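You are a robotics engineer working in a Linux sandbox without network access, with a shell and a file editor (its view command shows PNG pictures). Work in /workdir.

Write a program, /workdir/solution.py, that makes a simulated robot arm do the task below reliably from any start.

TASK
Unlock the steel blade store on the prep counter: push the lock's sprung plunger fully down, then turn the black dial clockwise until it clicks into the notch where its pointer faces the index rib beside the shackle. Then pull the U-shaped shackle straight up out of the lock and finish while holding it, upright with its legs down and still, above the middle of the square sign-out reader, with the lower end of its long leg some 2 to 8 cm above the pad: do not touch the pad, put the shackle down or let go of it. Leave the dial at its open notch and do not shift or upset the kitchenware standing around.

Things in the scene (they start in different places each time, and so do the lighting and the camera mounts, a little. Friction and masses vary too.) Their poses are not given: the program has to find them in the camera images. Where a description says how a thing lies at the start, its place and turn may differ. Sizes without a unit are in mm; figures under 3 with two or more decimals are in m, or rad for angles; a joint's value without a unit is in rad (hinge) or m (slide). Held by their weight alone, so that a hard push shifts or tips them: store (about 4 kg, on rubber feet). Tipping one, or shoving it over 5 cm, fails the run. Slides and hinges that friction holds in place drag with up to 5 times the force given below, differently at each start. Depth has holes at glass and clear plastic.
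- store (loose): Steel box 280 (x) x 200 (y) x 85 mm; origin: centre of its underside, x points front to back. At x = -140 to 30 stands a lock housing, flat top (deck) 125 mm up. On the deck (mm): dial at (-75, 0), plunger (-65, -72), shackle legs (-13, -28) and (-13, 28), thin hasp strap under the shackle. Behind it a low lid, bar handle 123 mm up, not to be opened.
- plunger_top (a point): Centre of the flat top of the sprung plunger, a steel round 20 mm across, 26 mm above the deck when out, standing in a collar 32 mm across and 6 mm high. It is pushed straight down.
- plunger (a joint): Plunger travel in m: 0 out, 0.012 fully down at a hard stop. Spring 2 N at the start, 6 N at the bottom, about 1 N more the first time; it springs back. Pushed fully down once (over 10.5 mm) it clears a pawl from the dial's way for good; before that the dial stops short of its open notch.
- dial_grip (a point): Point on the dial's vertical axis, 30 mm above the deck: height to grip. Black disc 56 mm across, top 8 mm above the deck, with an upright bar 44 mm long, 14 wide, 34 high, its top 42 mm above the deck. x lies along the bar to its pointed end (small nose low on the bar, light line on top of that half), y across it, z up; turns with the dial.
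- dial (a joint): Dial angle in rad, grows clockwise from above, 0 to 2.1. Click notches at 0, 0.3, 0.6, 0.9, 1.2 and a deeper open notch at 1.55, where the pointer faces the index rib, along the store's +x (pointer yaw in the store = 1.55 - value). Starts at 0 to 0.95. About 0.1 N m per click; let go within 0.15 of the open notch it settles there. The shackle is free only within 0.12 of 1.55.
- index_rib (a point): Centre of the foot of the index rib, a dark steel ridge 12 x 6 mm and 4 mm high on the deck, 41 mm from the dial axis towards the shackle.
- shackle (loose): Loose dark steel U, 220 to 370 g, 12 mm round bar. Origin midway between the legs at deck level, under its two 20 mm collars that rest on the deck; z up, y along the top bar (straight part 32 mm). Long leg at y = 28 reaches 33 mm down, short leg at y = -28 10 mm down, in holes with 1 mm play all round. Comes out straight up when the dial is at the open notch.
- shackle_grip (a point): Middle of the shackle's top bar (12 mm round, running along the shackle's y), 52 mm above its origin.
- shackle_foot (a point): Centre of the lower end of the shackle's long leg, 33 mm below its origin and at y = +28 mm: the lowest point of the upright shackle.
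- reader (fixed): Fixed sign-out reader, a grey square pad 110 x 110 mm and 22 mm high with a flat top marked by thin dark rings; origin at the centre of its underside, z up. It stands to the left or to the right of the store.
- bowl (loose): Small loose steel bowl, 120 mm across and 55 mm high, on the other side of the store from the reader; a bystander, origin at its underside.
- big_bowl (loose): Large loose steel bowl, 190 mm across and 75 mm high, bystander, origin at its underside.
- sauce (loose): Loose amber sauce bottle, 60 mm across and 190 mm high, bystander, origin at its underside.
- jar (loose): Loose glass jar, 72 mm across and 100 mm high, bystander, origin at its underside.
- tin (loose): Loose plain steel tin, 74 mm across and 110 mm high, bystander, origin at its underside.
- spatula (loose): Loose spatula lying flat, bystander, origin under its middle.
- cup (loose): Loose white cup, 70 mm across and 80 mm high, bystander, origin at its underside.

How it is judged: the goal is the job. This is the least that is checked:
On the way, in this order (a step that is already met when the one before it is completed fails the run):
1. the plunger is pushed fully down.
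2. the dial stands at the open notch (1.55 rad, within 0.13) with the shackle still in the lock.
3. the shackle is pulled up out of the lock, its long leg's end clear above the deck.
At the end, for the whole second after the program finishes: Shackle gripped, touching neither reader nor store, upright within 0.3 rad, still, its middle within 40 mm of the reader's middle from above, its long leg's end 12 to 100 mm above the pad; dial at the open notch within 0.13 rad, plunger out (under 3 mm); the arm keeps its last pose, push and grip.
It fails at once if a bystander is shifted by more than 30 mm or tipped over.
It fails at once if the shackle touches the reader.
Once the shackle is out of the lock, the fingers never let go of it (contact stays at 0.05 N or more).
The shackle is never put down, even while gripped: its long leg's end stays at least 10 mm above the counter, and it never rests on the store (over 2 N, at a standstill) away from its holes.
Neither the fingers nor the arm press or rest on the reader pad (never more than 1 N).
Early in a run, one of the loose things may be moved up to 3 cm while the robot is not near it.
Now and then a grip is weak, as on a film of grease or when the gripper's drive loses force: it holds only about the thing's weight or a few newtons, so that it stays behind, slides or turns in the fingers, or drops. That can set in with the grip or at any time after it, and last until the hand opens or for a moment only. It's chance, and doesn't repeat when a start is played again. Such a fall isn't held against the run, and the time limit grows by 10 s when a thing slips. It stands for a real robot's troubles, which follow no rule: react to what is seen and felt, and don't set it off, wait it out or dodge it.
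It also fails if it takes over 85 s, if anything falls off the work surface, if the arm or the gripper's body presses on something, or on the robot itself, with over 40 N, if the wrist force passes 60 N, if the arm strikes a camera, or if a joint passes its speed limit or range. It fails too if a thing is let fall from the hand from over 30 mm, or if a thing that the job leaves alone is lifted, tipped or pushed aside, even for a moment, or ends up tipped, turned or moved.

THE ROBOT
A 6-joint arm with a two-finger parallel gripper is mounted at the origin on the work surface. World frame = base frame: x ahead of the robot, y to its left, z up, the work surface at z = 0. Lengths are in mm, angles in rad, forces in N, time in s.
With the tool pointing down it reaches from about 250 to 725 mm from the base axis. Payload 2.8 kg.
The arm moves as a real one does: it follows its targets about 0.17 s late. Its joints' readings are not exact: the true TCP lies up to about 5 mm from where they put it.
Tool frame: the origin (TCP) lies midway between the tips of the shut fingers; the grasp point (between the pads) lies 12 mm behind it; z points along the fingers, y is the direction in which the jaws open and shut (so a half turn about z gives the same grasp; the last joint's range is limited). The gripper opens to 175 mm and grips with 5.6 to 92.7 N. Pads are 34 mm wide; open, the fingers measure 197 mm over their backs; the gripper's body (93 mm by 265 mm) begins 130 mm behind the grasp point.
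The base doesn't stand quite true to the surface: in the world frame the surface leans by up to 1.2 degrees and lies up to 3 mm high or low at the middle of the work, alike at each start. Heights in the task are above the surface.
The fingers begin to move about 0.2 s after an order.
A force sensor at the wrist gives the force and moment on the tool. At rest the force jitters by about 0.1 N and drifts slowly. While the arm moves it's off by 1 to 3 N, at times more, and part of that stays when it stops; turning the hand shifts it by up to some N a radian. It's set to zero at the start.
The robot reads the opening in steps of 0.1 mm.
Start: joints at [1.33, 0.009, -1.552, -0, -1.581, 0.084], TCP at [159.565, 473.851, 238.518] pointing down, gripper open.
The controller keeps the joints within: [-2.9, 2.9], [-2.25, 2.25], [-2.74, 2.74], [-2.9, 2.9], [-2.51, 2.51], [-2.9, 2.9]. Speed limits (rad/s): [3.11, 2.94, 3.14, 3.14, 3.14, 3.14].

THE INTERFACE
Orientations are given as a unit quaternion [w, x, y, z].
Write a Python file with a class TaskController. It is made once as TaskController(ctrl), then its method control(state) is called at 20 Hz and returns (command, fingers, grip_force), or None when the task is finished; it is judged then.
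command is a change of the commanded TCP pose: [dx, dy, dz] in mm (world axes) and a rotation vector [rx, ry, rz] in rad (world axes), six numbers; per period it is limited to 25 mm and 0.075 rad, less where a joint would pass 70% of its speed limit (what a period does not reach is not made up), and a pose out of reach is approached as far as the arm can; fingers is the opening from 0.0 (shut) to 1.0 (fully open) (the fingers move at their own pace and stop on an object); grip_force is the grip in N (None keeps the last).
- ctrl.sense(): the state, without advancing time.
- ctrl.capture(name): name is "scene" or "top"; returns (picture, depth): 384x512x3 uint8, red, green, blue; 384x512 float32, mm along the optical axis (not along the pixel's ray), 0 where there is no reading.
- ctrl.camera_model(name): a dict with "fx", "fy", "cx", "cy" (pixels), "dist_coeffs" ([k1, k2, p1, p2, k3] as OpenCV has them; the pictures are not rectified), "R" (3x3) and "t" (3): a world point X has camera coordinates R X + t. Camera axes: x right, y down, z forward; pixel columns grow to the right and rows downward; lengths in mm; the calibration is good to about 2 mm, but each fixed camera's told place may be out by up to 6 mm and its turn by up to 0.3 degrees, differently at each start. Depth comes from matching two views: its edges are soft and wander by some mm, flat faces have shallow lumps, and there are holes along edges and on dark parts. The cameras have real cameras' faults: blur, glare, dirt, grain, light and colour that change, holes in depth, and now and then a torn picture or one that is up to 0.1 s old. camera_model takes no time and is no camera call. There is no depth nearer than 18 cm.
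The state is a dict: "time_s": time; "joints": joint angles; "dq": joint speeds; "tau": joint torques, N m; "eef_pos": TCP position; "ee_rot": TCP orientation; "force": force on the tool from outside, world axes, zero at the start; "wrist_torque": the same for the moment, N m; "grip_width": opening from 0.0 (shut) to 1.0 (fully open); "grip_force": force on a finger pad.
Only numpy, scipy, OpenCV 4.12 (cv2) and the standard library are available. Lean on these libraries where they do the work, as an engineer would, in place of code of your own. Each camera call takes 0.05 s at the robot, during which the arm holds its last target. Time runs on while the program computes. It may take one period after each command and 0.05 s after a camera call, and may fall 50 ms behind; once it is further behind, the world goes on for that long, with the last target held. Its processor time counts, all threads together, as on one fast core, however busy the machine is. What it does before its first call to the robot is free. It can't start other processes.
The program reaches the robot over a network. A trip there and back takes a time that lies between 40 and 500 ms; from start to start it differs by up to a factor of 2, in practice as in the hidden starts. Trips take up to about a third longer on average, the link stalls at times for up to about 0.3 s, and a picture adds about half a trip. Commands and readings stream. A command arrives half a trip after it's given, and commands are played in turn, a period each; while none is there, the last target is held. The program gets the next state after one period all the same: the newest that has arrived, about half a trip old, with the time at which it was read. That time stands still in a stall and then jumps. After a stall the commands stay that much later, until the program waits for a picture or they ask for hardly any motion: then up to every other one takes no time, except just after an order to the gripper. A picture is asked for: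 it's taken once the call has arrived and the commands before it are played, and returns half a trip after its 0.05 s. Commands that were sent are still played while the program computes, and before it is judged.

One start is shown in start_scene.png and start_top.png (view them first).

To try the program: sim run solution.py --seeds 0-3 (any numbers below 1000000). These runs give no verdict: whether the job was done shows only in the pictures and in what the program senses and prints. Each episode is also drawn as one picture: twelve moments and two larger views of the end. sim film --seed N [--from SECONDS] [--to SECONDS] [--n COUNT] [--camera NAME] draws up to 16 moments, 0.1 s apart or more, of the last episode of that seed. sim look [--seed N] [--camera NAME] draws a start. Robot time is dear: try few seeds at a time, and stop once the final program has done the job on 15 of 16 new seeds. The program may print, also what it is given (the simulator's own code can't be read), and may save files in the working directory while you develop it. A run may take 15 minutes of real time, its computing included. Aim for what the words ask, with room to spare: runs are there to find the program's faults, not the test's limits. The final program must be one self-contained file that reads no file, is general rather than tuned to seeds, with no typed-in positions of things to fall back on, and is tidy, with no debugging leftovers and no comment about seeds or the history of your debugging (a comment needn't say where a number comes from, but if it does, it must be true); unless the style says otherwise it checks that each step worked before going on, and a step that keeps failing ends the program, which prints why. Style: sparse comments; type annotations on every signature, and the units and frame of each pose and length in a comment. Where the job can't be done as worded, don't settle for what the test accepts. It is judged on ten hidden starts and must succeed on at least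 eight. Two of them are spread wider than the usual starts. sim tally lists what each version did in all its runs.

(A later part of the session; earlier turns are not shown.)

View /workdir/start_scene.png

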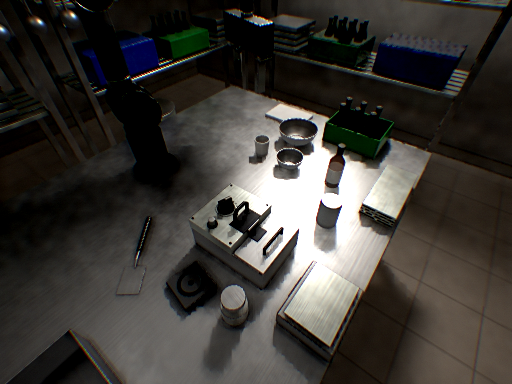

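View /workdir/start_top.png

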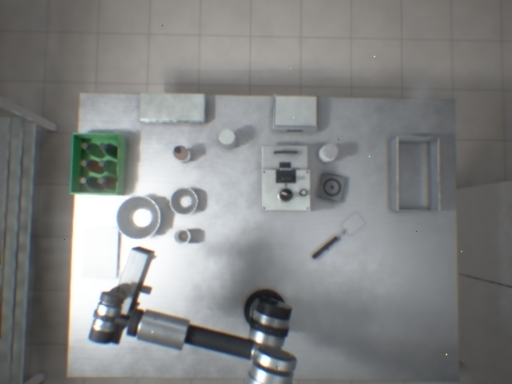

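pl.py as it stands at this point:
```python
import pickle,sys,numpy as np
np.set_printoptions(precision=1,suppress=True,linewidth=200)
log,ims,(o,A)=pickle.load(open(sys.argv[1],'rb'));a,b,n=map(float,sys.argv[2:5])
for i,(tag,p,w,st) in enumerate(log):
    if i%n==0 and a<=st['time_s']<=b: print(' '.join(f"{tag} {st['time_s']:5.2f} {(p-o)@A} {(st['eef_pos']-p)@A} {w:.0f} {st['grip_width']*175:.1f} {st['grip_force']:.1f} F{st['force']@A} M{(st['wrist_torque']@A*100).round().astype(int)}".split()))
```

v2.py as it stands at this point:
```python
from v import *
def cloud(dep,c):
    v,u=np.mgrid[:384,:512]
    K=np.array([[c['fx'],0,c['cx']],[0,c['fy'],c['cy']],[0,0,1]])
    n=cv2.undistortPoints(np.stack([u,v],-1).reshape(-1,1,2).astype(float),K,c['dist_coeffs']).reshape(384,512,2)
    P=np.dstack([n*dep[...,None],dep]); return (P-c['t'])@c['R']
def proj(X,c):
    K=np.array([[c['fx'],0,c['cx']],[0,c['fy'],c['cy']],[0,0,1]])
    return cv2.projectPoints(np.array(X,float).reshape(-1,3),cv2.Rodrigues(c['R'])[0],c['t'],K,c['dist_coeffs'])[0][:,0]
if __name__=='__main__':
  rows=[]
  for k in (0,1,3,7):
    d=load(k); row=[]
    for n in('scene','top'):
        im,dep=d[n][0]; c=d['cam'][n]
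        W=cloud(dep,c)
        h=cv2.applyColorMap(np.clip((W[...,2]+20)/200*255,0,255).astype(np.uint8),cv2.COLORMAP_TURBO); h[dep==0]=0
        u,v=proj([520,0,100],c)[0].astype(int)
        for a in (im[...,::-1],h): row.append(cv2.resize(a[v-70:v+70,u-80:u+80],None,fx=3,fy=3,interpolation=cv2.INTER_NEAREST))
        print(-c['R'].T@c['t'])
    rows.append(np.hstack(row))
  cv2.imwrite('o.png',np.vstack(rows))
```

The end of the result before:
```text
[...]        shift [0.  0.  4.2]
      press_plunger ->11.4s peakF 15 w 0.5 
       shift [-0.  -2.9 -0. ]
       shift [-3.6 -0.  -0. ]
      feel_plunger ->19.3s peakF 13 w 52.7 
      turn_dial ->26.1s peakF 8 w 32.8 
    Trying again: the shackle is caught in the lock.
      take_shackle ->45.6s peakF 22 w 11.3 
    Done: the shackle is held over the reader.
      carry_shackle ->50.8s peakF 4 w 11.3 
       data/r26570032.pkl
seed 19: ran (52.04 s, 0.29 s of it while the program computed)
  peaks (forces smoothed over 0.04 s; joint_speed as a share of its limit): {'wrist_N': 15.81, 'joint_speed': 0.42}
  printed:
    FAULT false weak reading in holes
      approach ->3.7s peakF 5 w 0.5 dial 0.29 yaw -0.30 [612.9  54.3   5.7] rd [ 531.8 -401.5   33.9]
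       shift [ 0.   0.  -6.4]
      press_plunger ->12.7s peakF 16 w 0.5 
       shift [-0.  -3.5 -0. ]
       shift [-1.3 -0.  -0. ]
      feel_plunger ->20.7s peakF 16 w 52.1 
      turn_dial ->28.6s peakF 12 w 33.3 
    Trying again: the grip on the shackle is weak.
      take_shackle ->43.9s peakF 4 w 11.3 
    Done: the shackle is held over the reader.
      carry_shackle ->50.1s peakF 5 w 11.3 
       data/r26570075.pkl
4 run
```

```bash
cd /workdir; rmdir data/lock*; sed -n 1,60p solution.py; awk 'length>118' solution.py; grep -n "lambda\|print" solution.py; python3 pl.py data/r26570075.pkl 34.5 40 4
cat > endchk.py <<'E'
import pickle,sys,numpy as np,cv2
from solution import *
from v2 import proj
out=[]
for f in sys.argv[1:]:
    log,ims,(o,A)=pickle.load(open(f,'rb'));v0=View(*ims[2][3:]);r=find_reader(v0,find_counter(v0));v=View(*ims[-2][3:])
    if r is None: continue
    L=(v.points-r)@A;m=(np.linalg.norm(L[:,:2],axis=1)<50)&(L[:,2]>15)&(L[:,2]<115)
    print(f,m.sum(),'lowest seen',np.sort(L[m,2])[:4].round() if m.sum() else None,'median xy',np.median(L[m,:2],0).round() if m.sum() else None)
E
python3 endchk.py data/r2657*.pkl
```

```bash
cd /workdir; sim run solution.py --seeds 100-107
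```

```text
"""Unlock the blade store and hold its shackle over the sign-out reader.

Lengths are in mm, angles in rad, forces in N, times in s. Frames: "world" is the robot's base
frame; "store" has its origin at the centre of the store's underside, x front to back, z up.
"""
from __future__ import annotations

from dataclasses import dataclass, replace
from typing import Any, Callable, Generator, Optional

import cv2
import numpy as np
from scipy import ndimage, optimize
from scipy.spatial.transform import Rotation

Array = np.ndarray
Command = tuple[Array, float, float]
Steps = Generator[Command, None, Any]

# Store geometry: mm, store frame.
DECK = 125.0
LID = 90.0
DIAL = np.array([-75.0, 0.0, DECK])
PLUNGER_TOP = np.array([-65.0, -72.0, DECK + 26.0])
SHACKLE_BAR = np.array([-13.0, 0.0, DECK + 52.0])
DIAL_BAR_TOP = 42.0  # mm above the deck
OPEN_NOTCH = 1.55  # rad
READER_HEIGHT = 22.0  # mm above the counter
PLUNGER_WIDTH = 20.0
PLUNGER_TRAVEL = 12.0
DIAL_BAR_WIDTH = 14.0
SHACKLE_THICKNESS = 12.0
SHACKLE_LENGTH = 85.0  # from the middle of the top bar to the long leg's end
CLEAR_HEIGHT = DECK + 72.0  # TCP height that clears the lock's parts
TRAVEL_HEIGHT = 225.0  # clears the kitchenware

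PERIOD = 0.05  # s
ACCELERATION = 700.0  # mm/s^2
HIGH_REACH = 700.0  # mm from the base axis, at carrying height
SHOW_HEIGHT = 55.0  # mm from the reader's pad to the long leg's end
FULL_OPENING = 175.0  # mm
PAD_WIDTH = 34.0  # mm
GRIP_DEPTH = 18.0  # mm from the fingertips to the middle of the shackle's top bar
LIGHT_GRIP, DIAL_GRIP, SHACKLE_GRIP, FULL_GRIP = 5.6, 22.0, 40.0, 92.7  # N


class StepFailed(Exception):
    """A step could not be done; the message says why."""


def turn_z(angle: float) -> Array:
    return Rotation.from_rotvec([0.0, 0.0, angle]).as_matrix()


@dataclass(frozen=True)
class Frame:
    """A frame standing on the counter."""

    origin: Array  # mm, world
    yaw: float  # rad, about the counter's normal
403:            print(f"Stopped: {failure}.")
415:                print("Done: the shackle is held over the reader.")
419:            print("Trying again: the shackle slipped back into its holes.")
428:                print(f"Trying again: {failure}.")
605:            print("The grip has weakened: squeezing harder.")
take_shackle/creep 34.59 [-13. -0. 163.] [-0.2 0. -2.4] 0 11.3 40.0 F[ 0.2 0.4 -3.2] M[ 5 2 -1]
take_shackle/creep 34.80 [-13. -0. 163.8] [-0.1 0. -2.1] 0 11.3 40.0 F[ 0.1 -0. -3.4] M[4 2 0]
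take_shackle/creep 34.99 [-13. -0. 168.5] [-0.1 0. -6. ] 0 11.3 40.0 F[-0.1 0.1 -3.2] M[5 2 0]
take_shackle/creep 35.20 [-13. -0. 174.5] [ -0.3 -0.1 -11. ] 0 11.3 40.0 F[-0.1 0.4 -3.5] M[ 4 1 -2]
take_shackle/creep 35.29 [-13. -0. 177.5] [ -0.3 -0.1 -12.1] 0 11.3 40.0 F[-0. 0.4 -3.9] M[5 1 0]
take_shackle/creep 35.61 [-13. -0. 176.1] [ 0.2 -0.1 -1.5] 0 11.3 40.0 F[ 0.2 0.1 -3.5] M[3 3 0]
take_shackle/creep 35.81 [-13. -0. 174.7] [ 0.3 -0.1 2.5] 0 11.3 40.0 F[-0.1 0.2 -3. ] M[2 1 1]
take_shackle/creep 36.01 [-13. -0. 173.3] [ 0.3 -0.1 3.8] 0 11.3 40.0 F[-0. 0.3 -3.3] M[ 3 3 -1]
take_shackle/creep 36.20 [-13. -0. 171.9] [-0.1 -0.3 4.5] 0 11.3 40.0 F[ 0. 0.2 -3.4] M[2 3 2]
take_shackle/creep 36.40 [-13. -0. 170.5] [ 0. -0.2 3.9] 0 11.3 40.0 F[-0.2 0.5 -3.3] M[4 3 1]
take_shackle/creep 36.61 [-13. -0. 169.1] [ 0.2 -0.1 3.9] 0 11.3 40.0 F[ 0.1 0.1 -3.3] M[ 3 1 -2]
take_shackle/creep 36.81 [-13. -0. 167.7] [0.2 0. 4. ] 0 11.3 40.0 F[ 0.1 0.1 -3.3] M[ 4 1 -1]
take_shackle/creep 36.98 [-13. -0. 166.3] [0.2 0. 3.8] 0 11.3 40.0 F[-0.2 0. -3. ] M[ 4 3 -2]
take_shackle/creep 37.21 [-13. -0. 164.9] [0.1 0. 3.1] 0 11.3 40.0 F[ 0. 0.3 -3.3] M[6 2 1]
take_shackle/creep 37.41 [-13. -0. 163.5] [0. 0. 3.] 0 11.3 40.0 F[-0. 0.3 -3.1] M[ 3 3 -2]
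take_shackle/creep 37.60 [-13. -0. 162.1] [0. 0.1 3. ] 0 11.3 40.0 F[ 0.4 0.1 -3.2] M[4 1 0]
take_shackle/creep 37.78 [-13. -0. 160.7] [0. 0.1 3.2] 0 11.3 40.0 F[-0. 0.1 -3.1] M[ 4 3 -2]
take_shackle/creep 38.01 [-13. -0. 159.3] [0. 0.1 3. ] 0 11.3 40.0 F[ 0.2 0.4 -3.2] M[4 5 0]
take_shackle/open/wait 38.20 [-13. -0. 159.] [0. 0.1 1.9] 34 11.3 40.0 F[ 0.1 0.1 -3. ] M[3 2 0]
take_shackle/open/wait 38.41 [-13. -0. 159.] [-0. 0.1 0.6] 34 11.3 40.0 F[-0.1 0.5 -3.2] M[3 3 0]
take_shackle/open/wait 38.61 [-13. -0. 159.] [0.1 0.1 0.4] 34 29.5 0.0 F[-0. 0.5 -0.2] M[5 3 0]
take_shackle/hover/move 38.81 [-13. -0. 170.1] [ 0.1 0.1 -10.7] 34 33.9 0.0 F[-0.1 0.4 0. ] M[5 3 0]
take_shackle/hover/move 39.00 [-13. -0. 190.4] [ 0.2 0.1 -31. ] 34 34.0 0.0 F[-0.1 0.4 -0. ] M[ 2 3 -1]
take_shackle/hover/move 39.20 [-13. -0. 197.] [ -0.4 -0.4 -28. ] 34 34.0 0.0 F[ 0. 0.2 -1.4] M[5 0 0]
take_shackle/lower/move 39.40 [-13. -0. 196.8] [ 0.6 0. -7.5] 34 34.0 0.0 F[0.1 0.1 0.2] M[4 2 1]
take_shackle/lower/move 39.60 [-13. -0. 193.1] [0.3 0.1 3.2] 34 34.0 0.0 F[-0. 0.3 -0.2] M[4 2 0]
take_shackle/lower/move 39.79 [-13. -0. 185.3] [ 0. -0. 11.2] 34 34.0 0.0 F[-0. 0.3 -0.2] M[5 0 0]
take_shackle/lower/move 39.99 [-13. -0. 175.5] [ 0.1 0. 18. ] 34 34.0 0.0 F[ 0. 0.1 -0.1] M[3 1 1]
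data/r26570031.pkl 118 lowest seen [16. 16. 17. 20.] median xy [14. 18.]
data/r26570032.pkl 27 lowest seen [15. 15. 16. 16.] median xy [ 21. -12.]
data/r26570060.pkl 18 lowest seen [56. 61. 78. 88.] median xy [ 7. -7.]
data/r26570075.pkl 140 lowest seen [15. 17. 17. 17.] median xy [11. 18.]
```

```text
seed 100: ran (43.73 s, 0.18 s of it while the program computed)
  peaks (forces smoothed over 0.04 s; joint_speed as a share of its limit): {'wrist_N': 15.66, 'joint_speed': 0.41}
  printed:
    Done: the shackle is held over the reader.
seed 101: ran (40.95 s, 0.17 s of it while the program computed)
  peaks (forces smoothed over 0.04 s; joint_speed as a share of its limit): {'wrist_N': 16.14, 'joint_speed': 0.44}
  printed:
    Done: the shackle is held over the reader.
seed 102: ran (41.61 s, 0.2 s of it while the program computed)
  peaks (forces smoothed over 0.04 s; joint_speed as a share of its limit): {'wrist_N': 15.6, 'joint_speed': 0.46}
  printed:
    Done: the shackle is held over the reader.
seed 103: ran (43.55 s, 0.17 s of it while the program computed)
  peaks (forces smoothed over 0.04 s; joint_speed as a share of its limit): {'wrist_N': 15.72, 'joint_speed': 0.4}
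  printed:
    Done: the shackle is held over the reader.
seed 104: ran (41.64 s, 0.19 s of it while the program computed)
  peaks (forces smoothed over 0.04 s; joint_speed as a share of its limit): {'wrist_N': 15.61, 'joint_speed': 0.42}
  printed:
    Done: the shackle is held over the reader.
seed 105: ran (45.19 s, 0.15 s of it while the program computed)
  peaks (forces smoothed over 0.04 s; joint_speed as a share of its limit): {'wrist_N': 14.81, 'joint_speed': 0.44}
  printed:
    Trying again: the grip on the shackle is weak.
    The grip has weakened: squeezing harder.
    Done: the shackle is held over the reader.
seed 106: ran (41.48 s, 0.17 s of it while the program computed)
  peaks (forces smoothed over 0.04 s; joint_speed as a share of its limit): {'wrist_N': 15.45, 'joint_speed': 0.45}
  printed:
    Done: the shackle is held over the reader.
seed 107: ran (44.73 s, 0.17 s of it while the program computed)
  peaks (forces smoothed over 0.04 s; joint_speed as a share of its limit): {'wrist_N': 15.74, 'joint_speed': 0.43}
  printed:
    Done: the shackle is held over the reader.
seed 100 drawn, picture: /workdir/pics/film_37_100.png
seed 101 drawn, picture: /workdir/pics/film_37_101.png
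seed 102 drawn, picture: /workdir/pics/film_37_102.png
seed 103 drawn, picture: /workdir/pics/film_37_103.png
seed 104 drawn, picture: /workdir/pics/film_37_104.png
seed 105 drawn, picture: /workdir/pics/film_37_105.png
seed 106 drawn, picture: /workdir/pics/film_37_106.png
seed 107 drawn, picture: /workdir/pics/film_37_107.png
8 run
```

```bash
cd /workdir; cat > ov.py <<'E'
import pickle,sys,numpy as np,cv2
from solution import *
from v2 import proj
out=[]
for f in sys.argv[1:]:
    log,ims,(o,A)=pickle.load(open(f,'rb'));v0=View(*ims[2][3:]);r=find_reader(v0,find_counter(v0));t,tag,c,m,im,dep=ims[-2]
    st=log[-1][3];R=Rotation.from_quat(np.roll(st['ee_rot'],-1)).as_matrix();up=A[:,2];side=-R[:,0]
    foot=r+55*up+28*side;pts=[r,foot,r+78*up-28*side,r+140*up]
    uv=proj(pts,m);u,v=uv[1].astype(int);big=cv2.resize((255*(np.pad(im,((60,60),(60,60),(0,0)))[v:v+120,u:u+120,::-1]/255)**.6).astype(np.uint8),None,fx=4,fy=4,interpolation=cv2.INTER_CUBIC)
    for p in uv: cv2.circle(big,tuple(((p-[u,v]+60.5)*4).astype(int).tolist()),4,(0,0,255),1)
    out.append(big);print((st['eef_pos']-r)@A)
cv2.imwrite('o.png',np.hstack(out))
E
python3 ov.py data/r2657*.pkl
```

View /workdir/o.png

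View /workdir/pics/film_37_105.png

```text
[ -4.15893463   3.83405249 127.34318015]
[ -2.69342135  -3.71496991 122.7732247 ]
[ -1.5796818   -5.35837984 122.71232546]
[  2.15358992   0.81893136 114.01967541]
```

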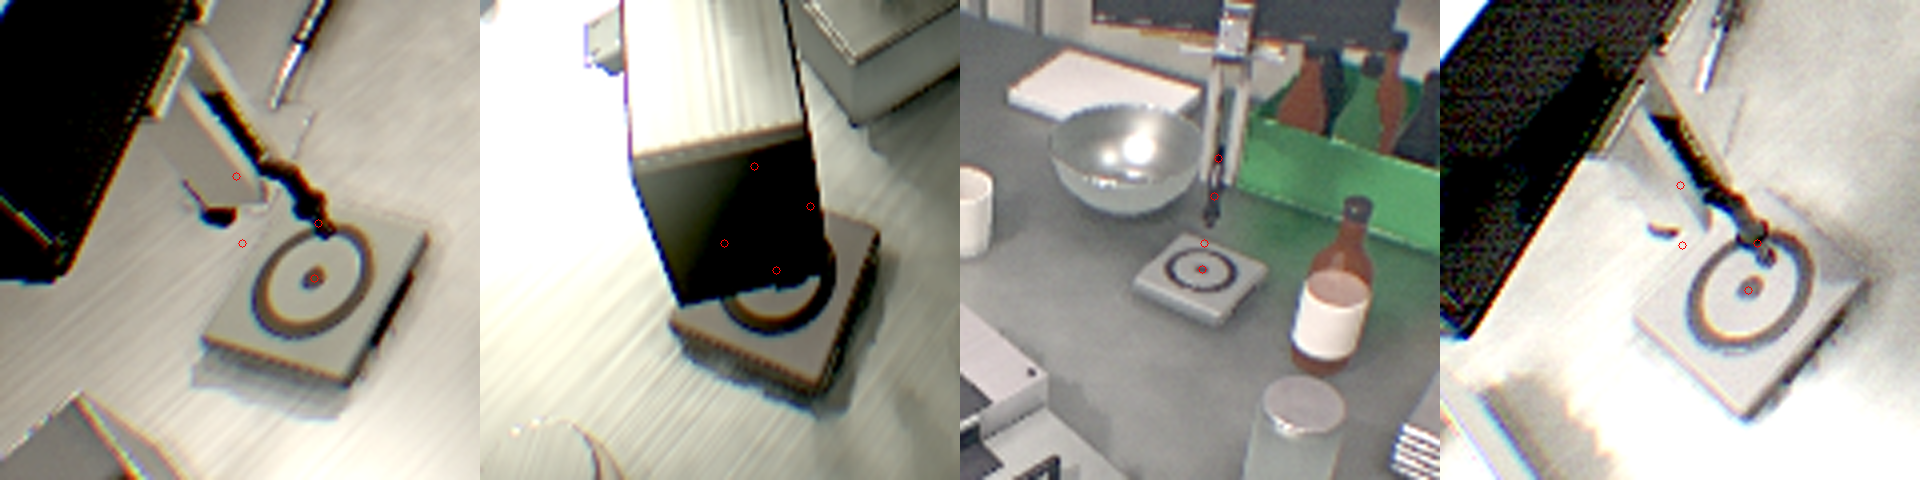

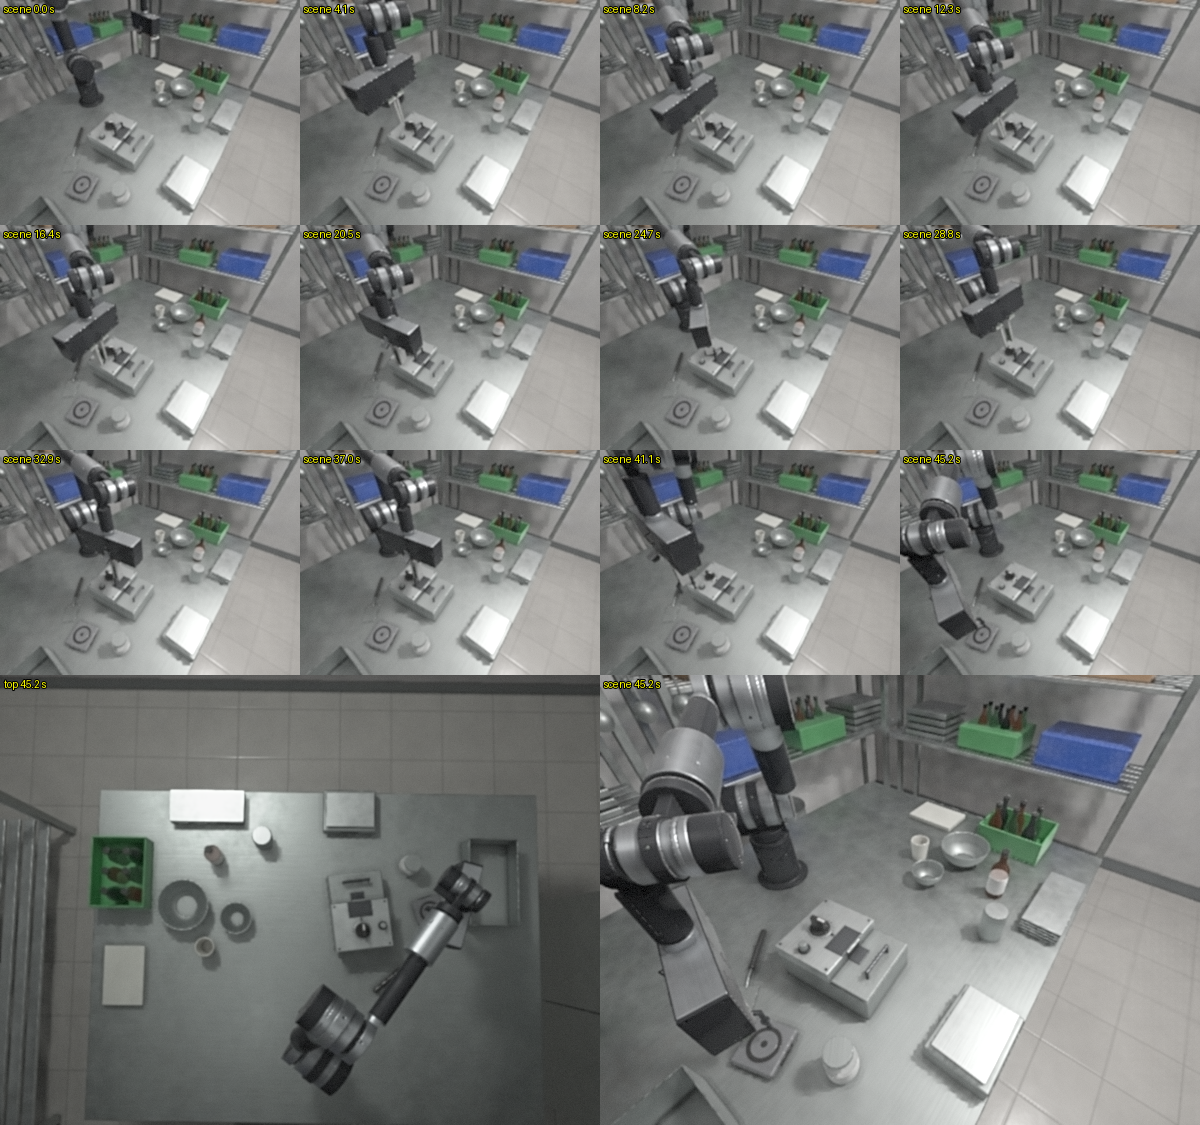

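```bash
cd /workdir; sim run solution.py --seeds 108-115 | grep -v drawn; sim tally
python3 - <<'E'
import cv2,glob,numpy as np
for k,(a,b) in enumerate(((100,108),(108,116))):
    ims=[cv2.imread(glob.glob(f'pics/film_*_{s}.png')[0])[675:] for s in range(a,b)]
    ims=[np.hstack([i[90:370,130:520],i[130:410+40,620:1080][:280+40][40:]]) for i in ims]
    cv2.imwrite(f'e{k}.png',np.vstack([np.hstack(ims[i:i+2]) for i in range(0,8,2)]))
E
```

View /workdir/e0.png

View /workdir/e1.png

```text
seed 108: ran (41.34 s, 0.17 s of it while the program computed)
  peaks (forces smoothed over 0.04 s; joint_speed as a share of its limit): {'wrist_N': 15.36, 'joint_speed': 0.41}
  printed:
    Done: the shackle is held over the reader.
seed 109: ran (41.88 s, 0.2 s of it while the program computed)
  peaks (forces smoothed over 0.04 s; joint_speed as a share of its limit): {'wrist_N': 15.22, 'joint_speed': 0.44}
  printed:
    Done: the shackle is held over the reader.
seed 110: ran (41.07 s, 0.18 s of it while the program computed)
  peaks (forces smoothed over 0.04 s; joint_speed as a share of its limit): {'wrist_N': 15.51, 'joint_speed': 0.46}
  printed:
    Done: the shackle is held over the reader.
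seed 111: ran (45.21 s, 0.17 s of it while the program computed)
  peaks (forces smoothed over 0.04 s; joint_speed as a share of its limit): {'wrist_N': 14.93, 'joint_speed': 0.41}
  printed:
    Done: the shackle is held over the reader.
seed 112: ran (42.23 s, 0.17 s of it while the program computed)
  peaks (forces smoothed over 0.04 s; joint_speed as a share of its limit): {'wrist_N': 15.37, 'joint_speed': 0.43}
  printed:
    Done: the shackle is held over the reader.
seed 113: ran (41.29 s, 0.15 s of it while the program computed)
  peaks (forces smoothed over 0.04 s; joint_speed as a share of its limit): {'wrist_N': 15.74, 'joint_speed': 0.41}
  printed:
    Done: the shackle is held over the reader.
seed 114: ran (41.08 s, 0.16 s of it while the program computed)
  peaks (forces smoothed over 0.04 s; joint_speed as a share of its limit): {'wrist_N': 15.46, 'joint_speed': 0.44}
  printed:
    Done: the shackle is held over the reader.
seed 115: ran (44.93 s, 0.15 s of it while the program computed)
  peaks (forces smoothed over 0.04 s; joint_speed as a share of its limit): {'wrist_N': 14.43, 'joint_speed': 0.41}
  printed:
    Done: the shackle is held over the reader.
8 run
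version 1, grab.py: 8 runs, on seeds 0-7; peak wrist force 0 N, highest fall 0 mm, largest shift of a thing to be left alone 0 mm
version 2, exp1.py: 1 runs, on seeds 3; peak wrist force 37 N, highest fall 0 mm, largest shift of a thing to be left alone 0 mm
version 3, dev.py: 12 runs, on seeds 0-11; peak wrist force 23 N, highest fall 0 mm, largest shift of a thing to be left alone 0 mm
version 4, dev.py: 4 runs, on seeds 12-15; peak wrist force 17 N, highest fall 186 mm, largest shift of a thing to be left alone 204 mm
version 5, dev.py: 4 runs, on seeds 16-19; peak wrist force 22 N, highest fall 37 mm, largest shift of a thing to be left alone 0 mm
version 6, solution.py as it stands: 16 runs, on seeds 100-115; peak wrist force 16 N, highest fall 0 mm, largest shift of a thing to be left alone 0 mm
```

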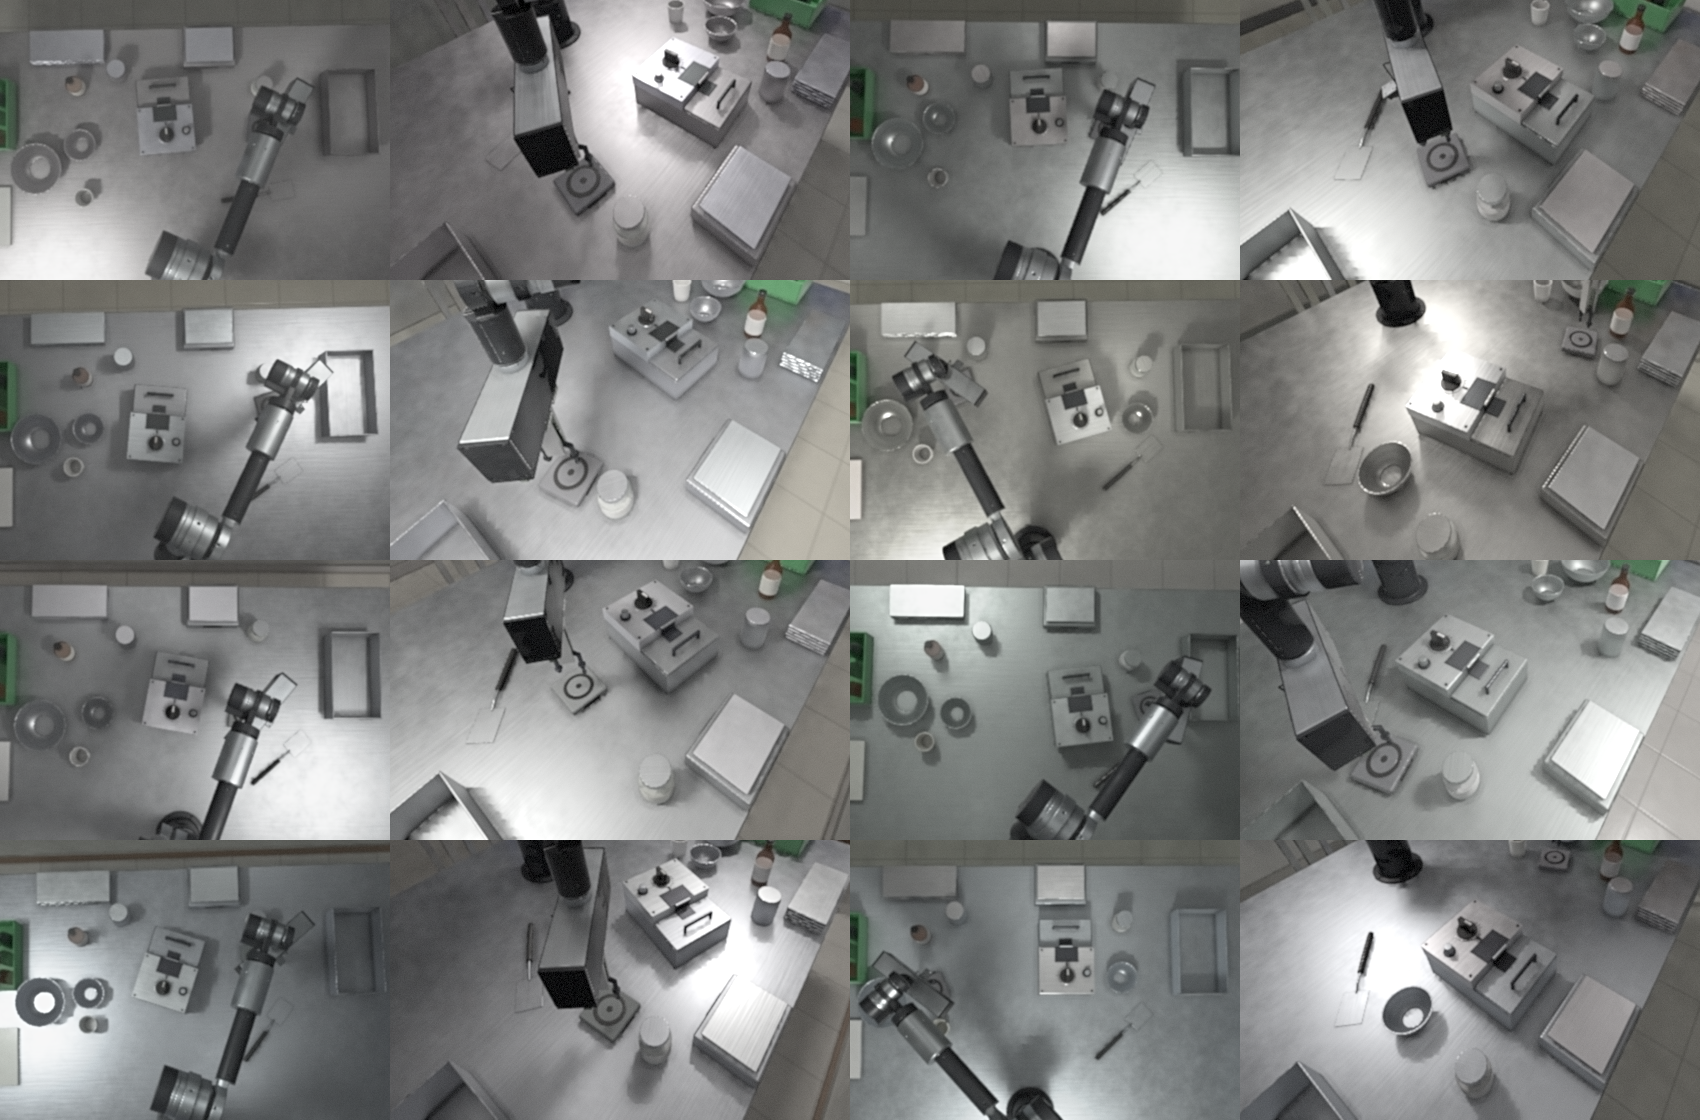

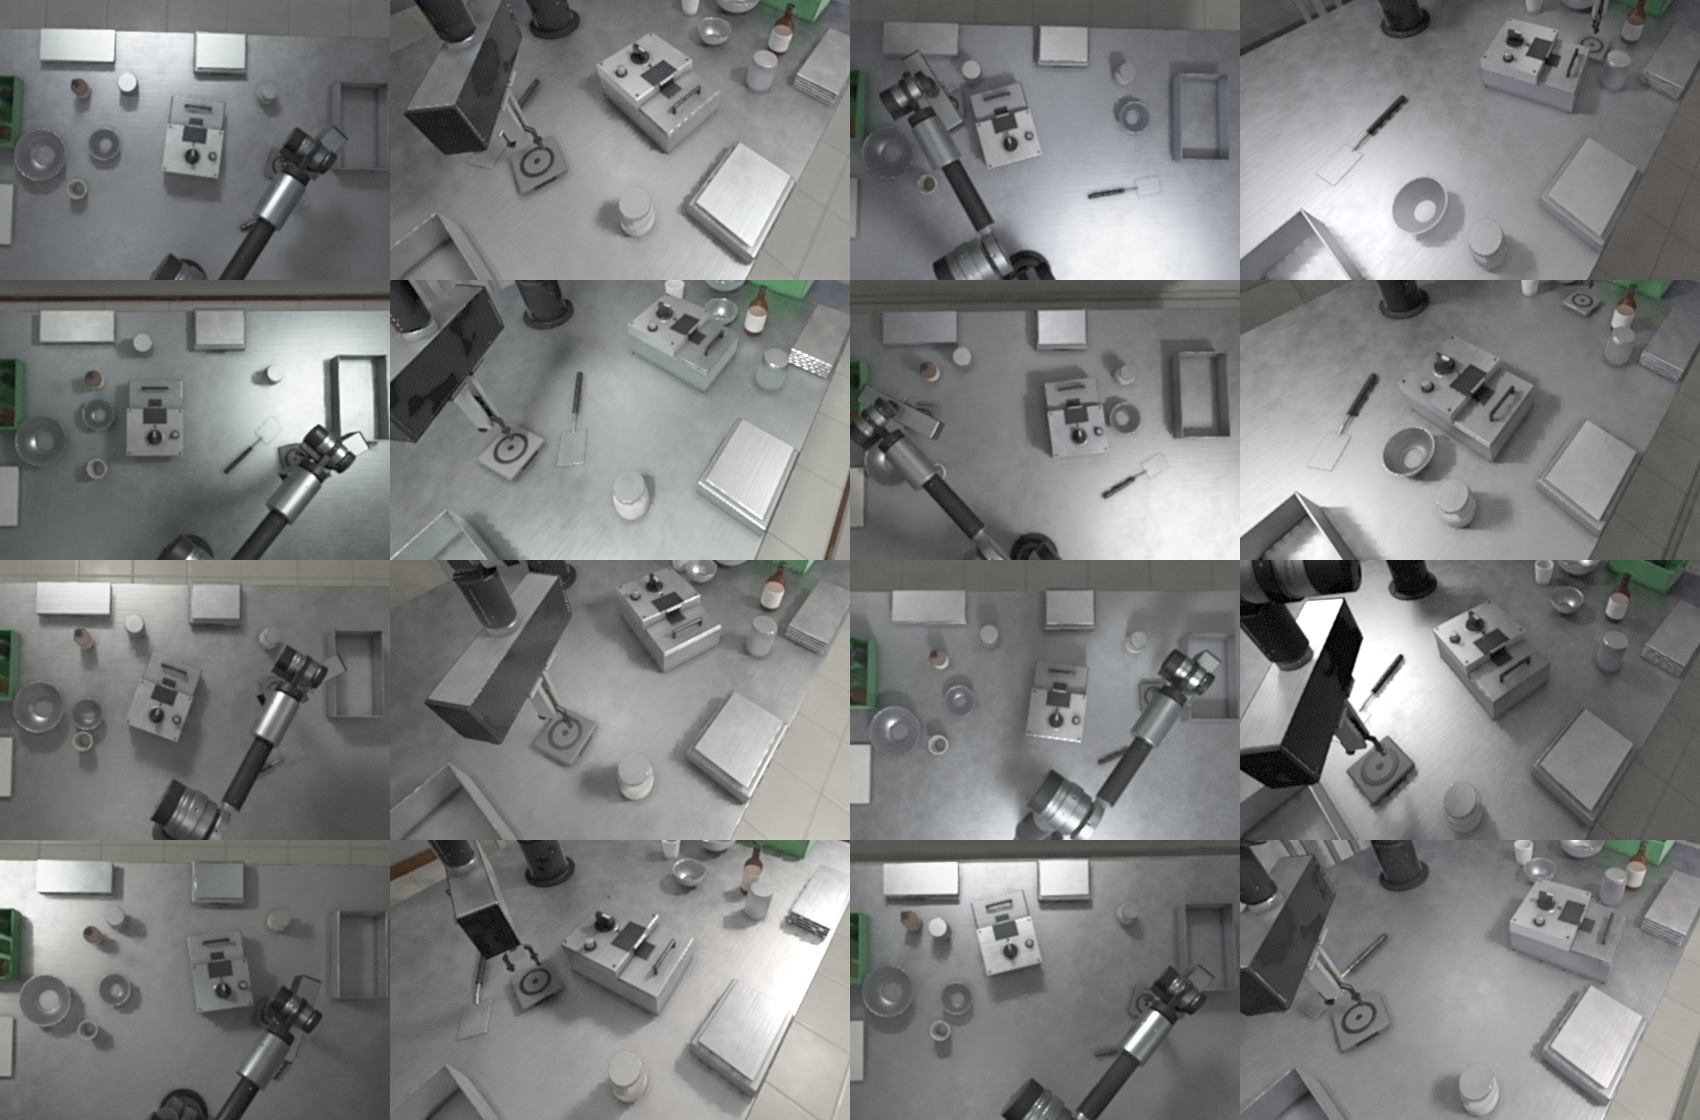

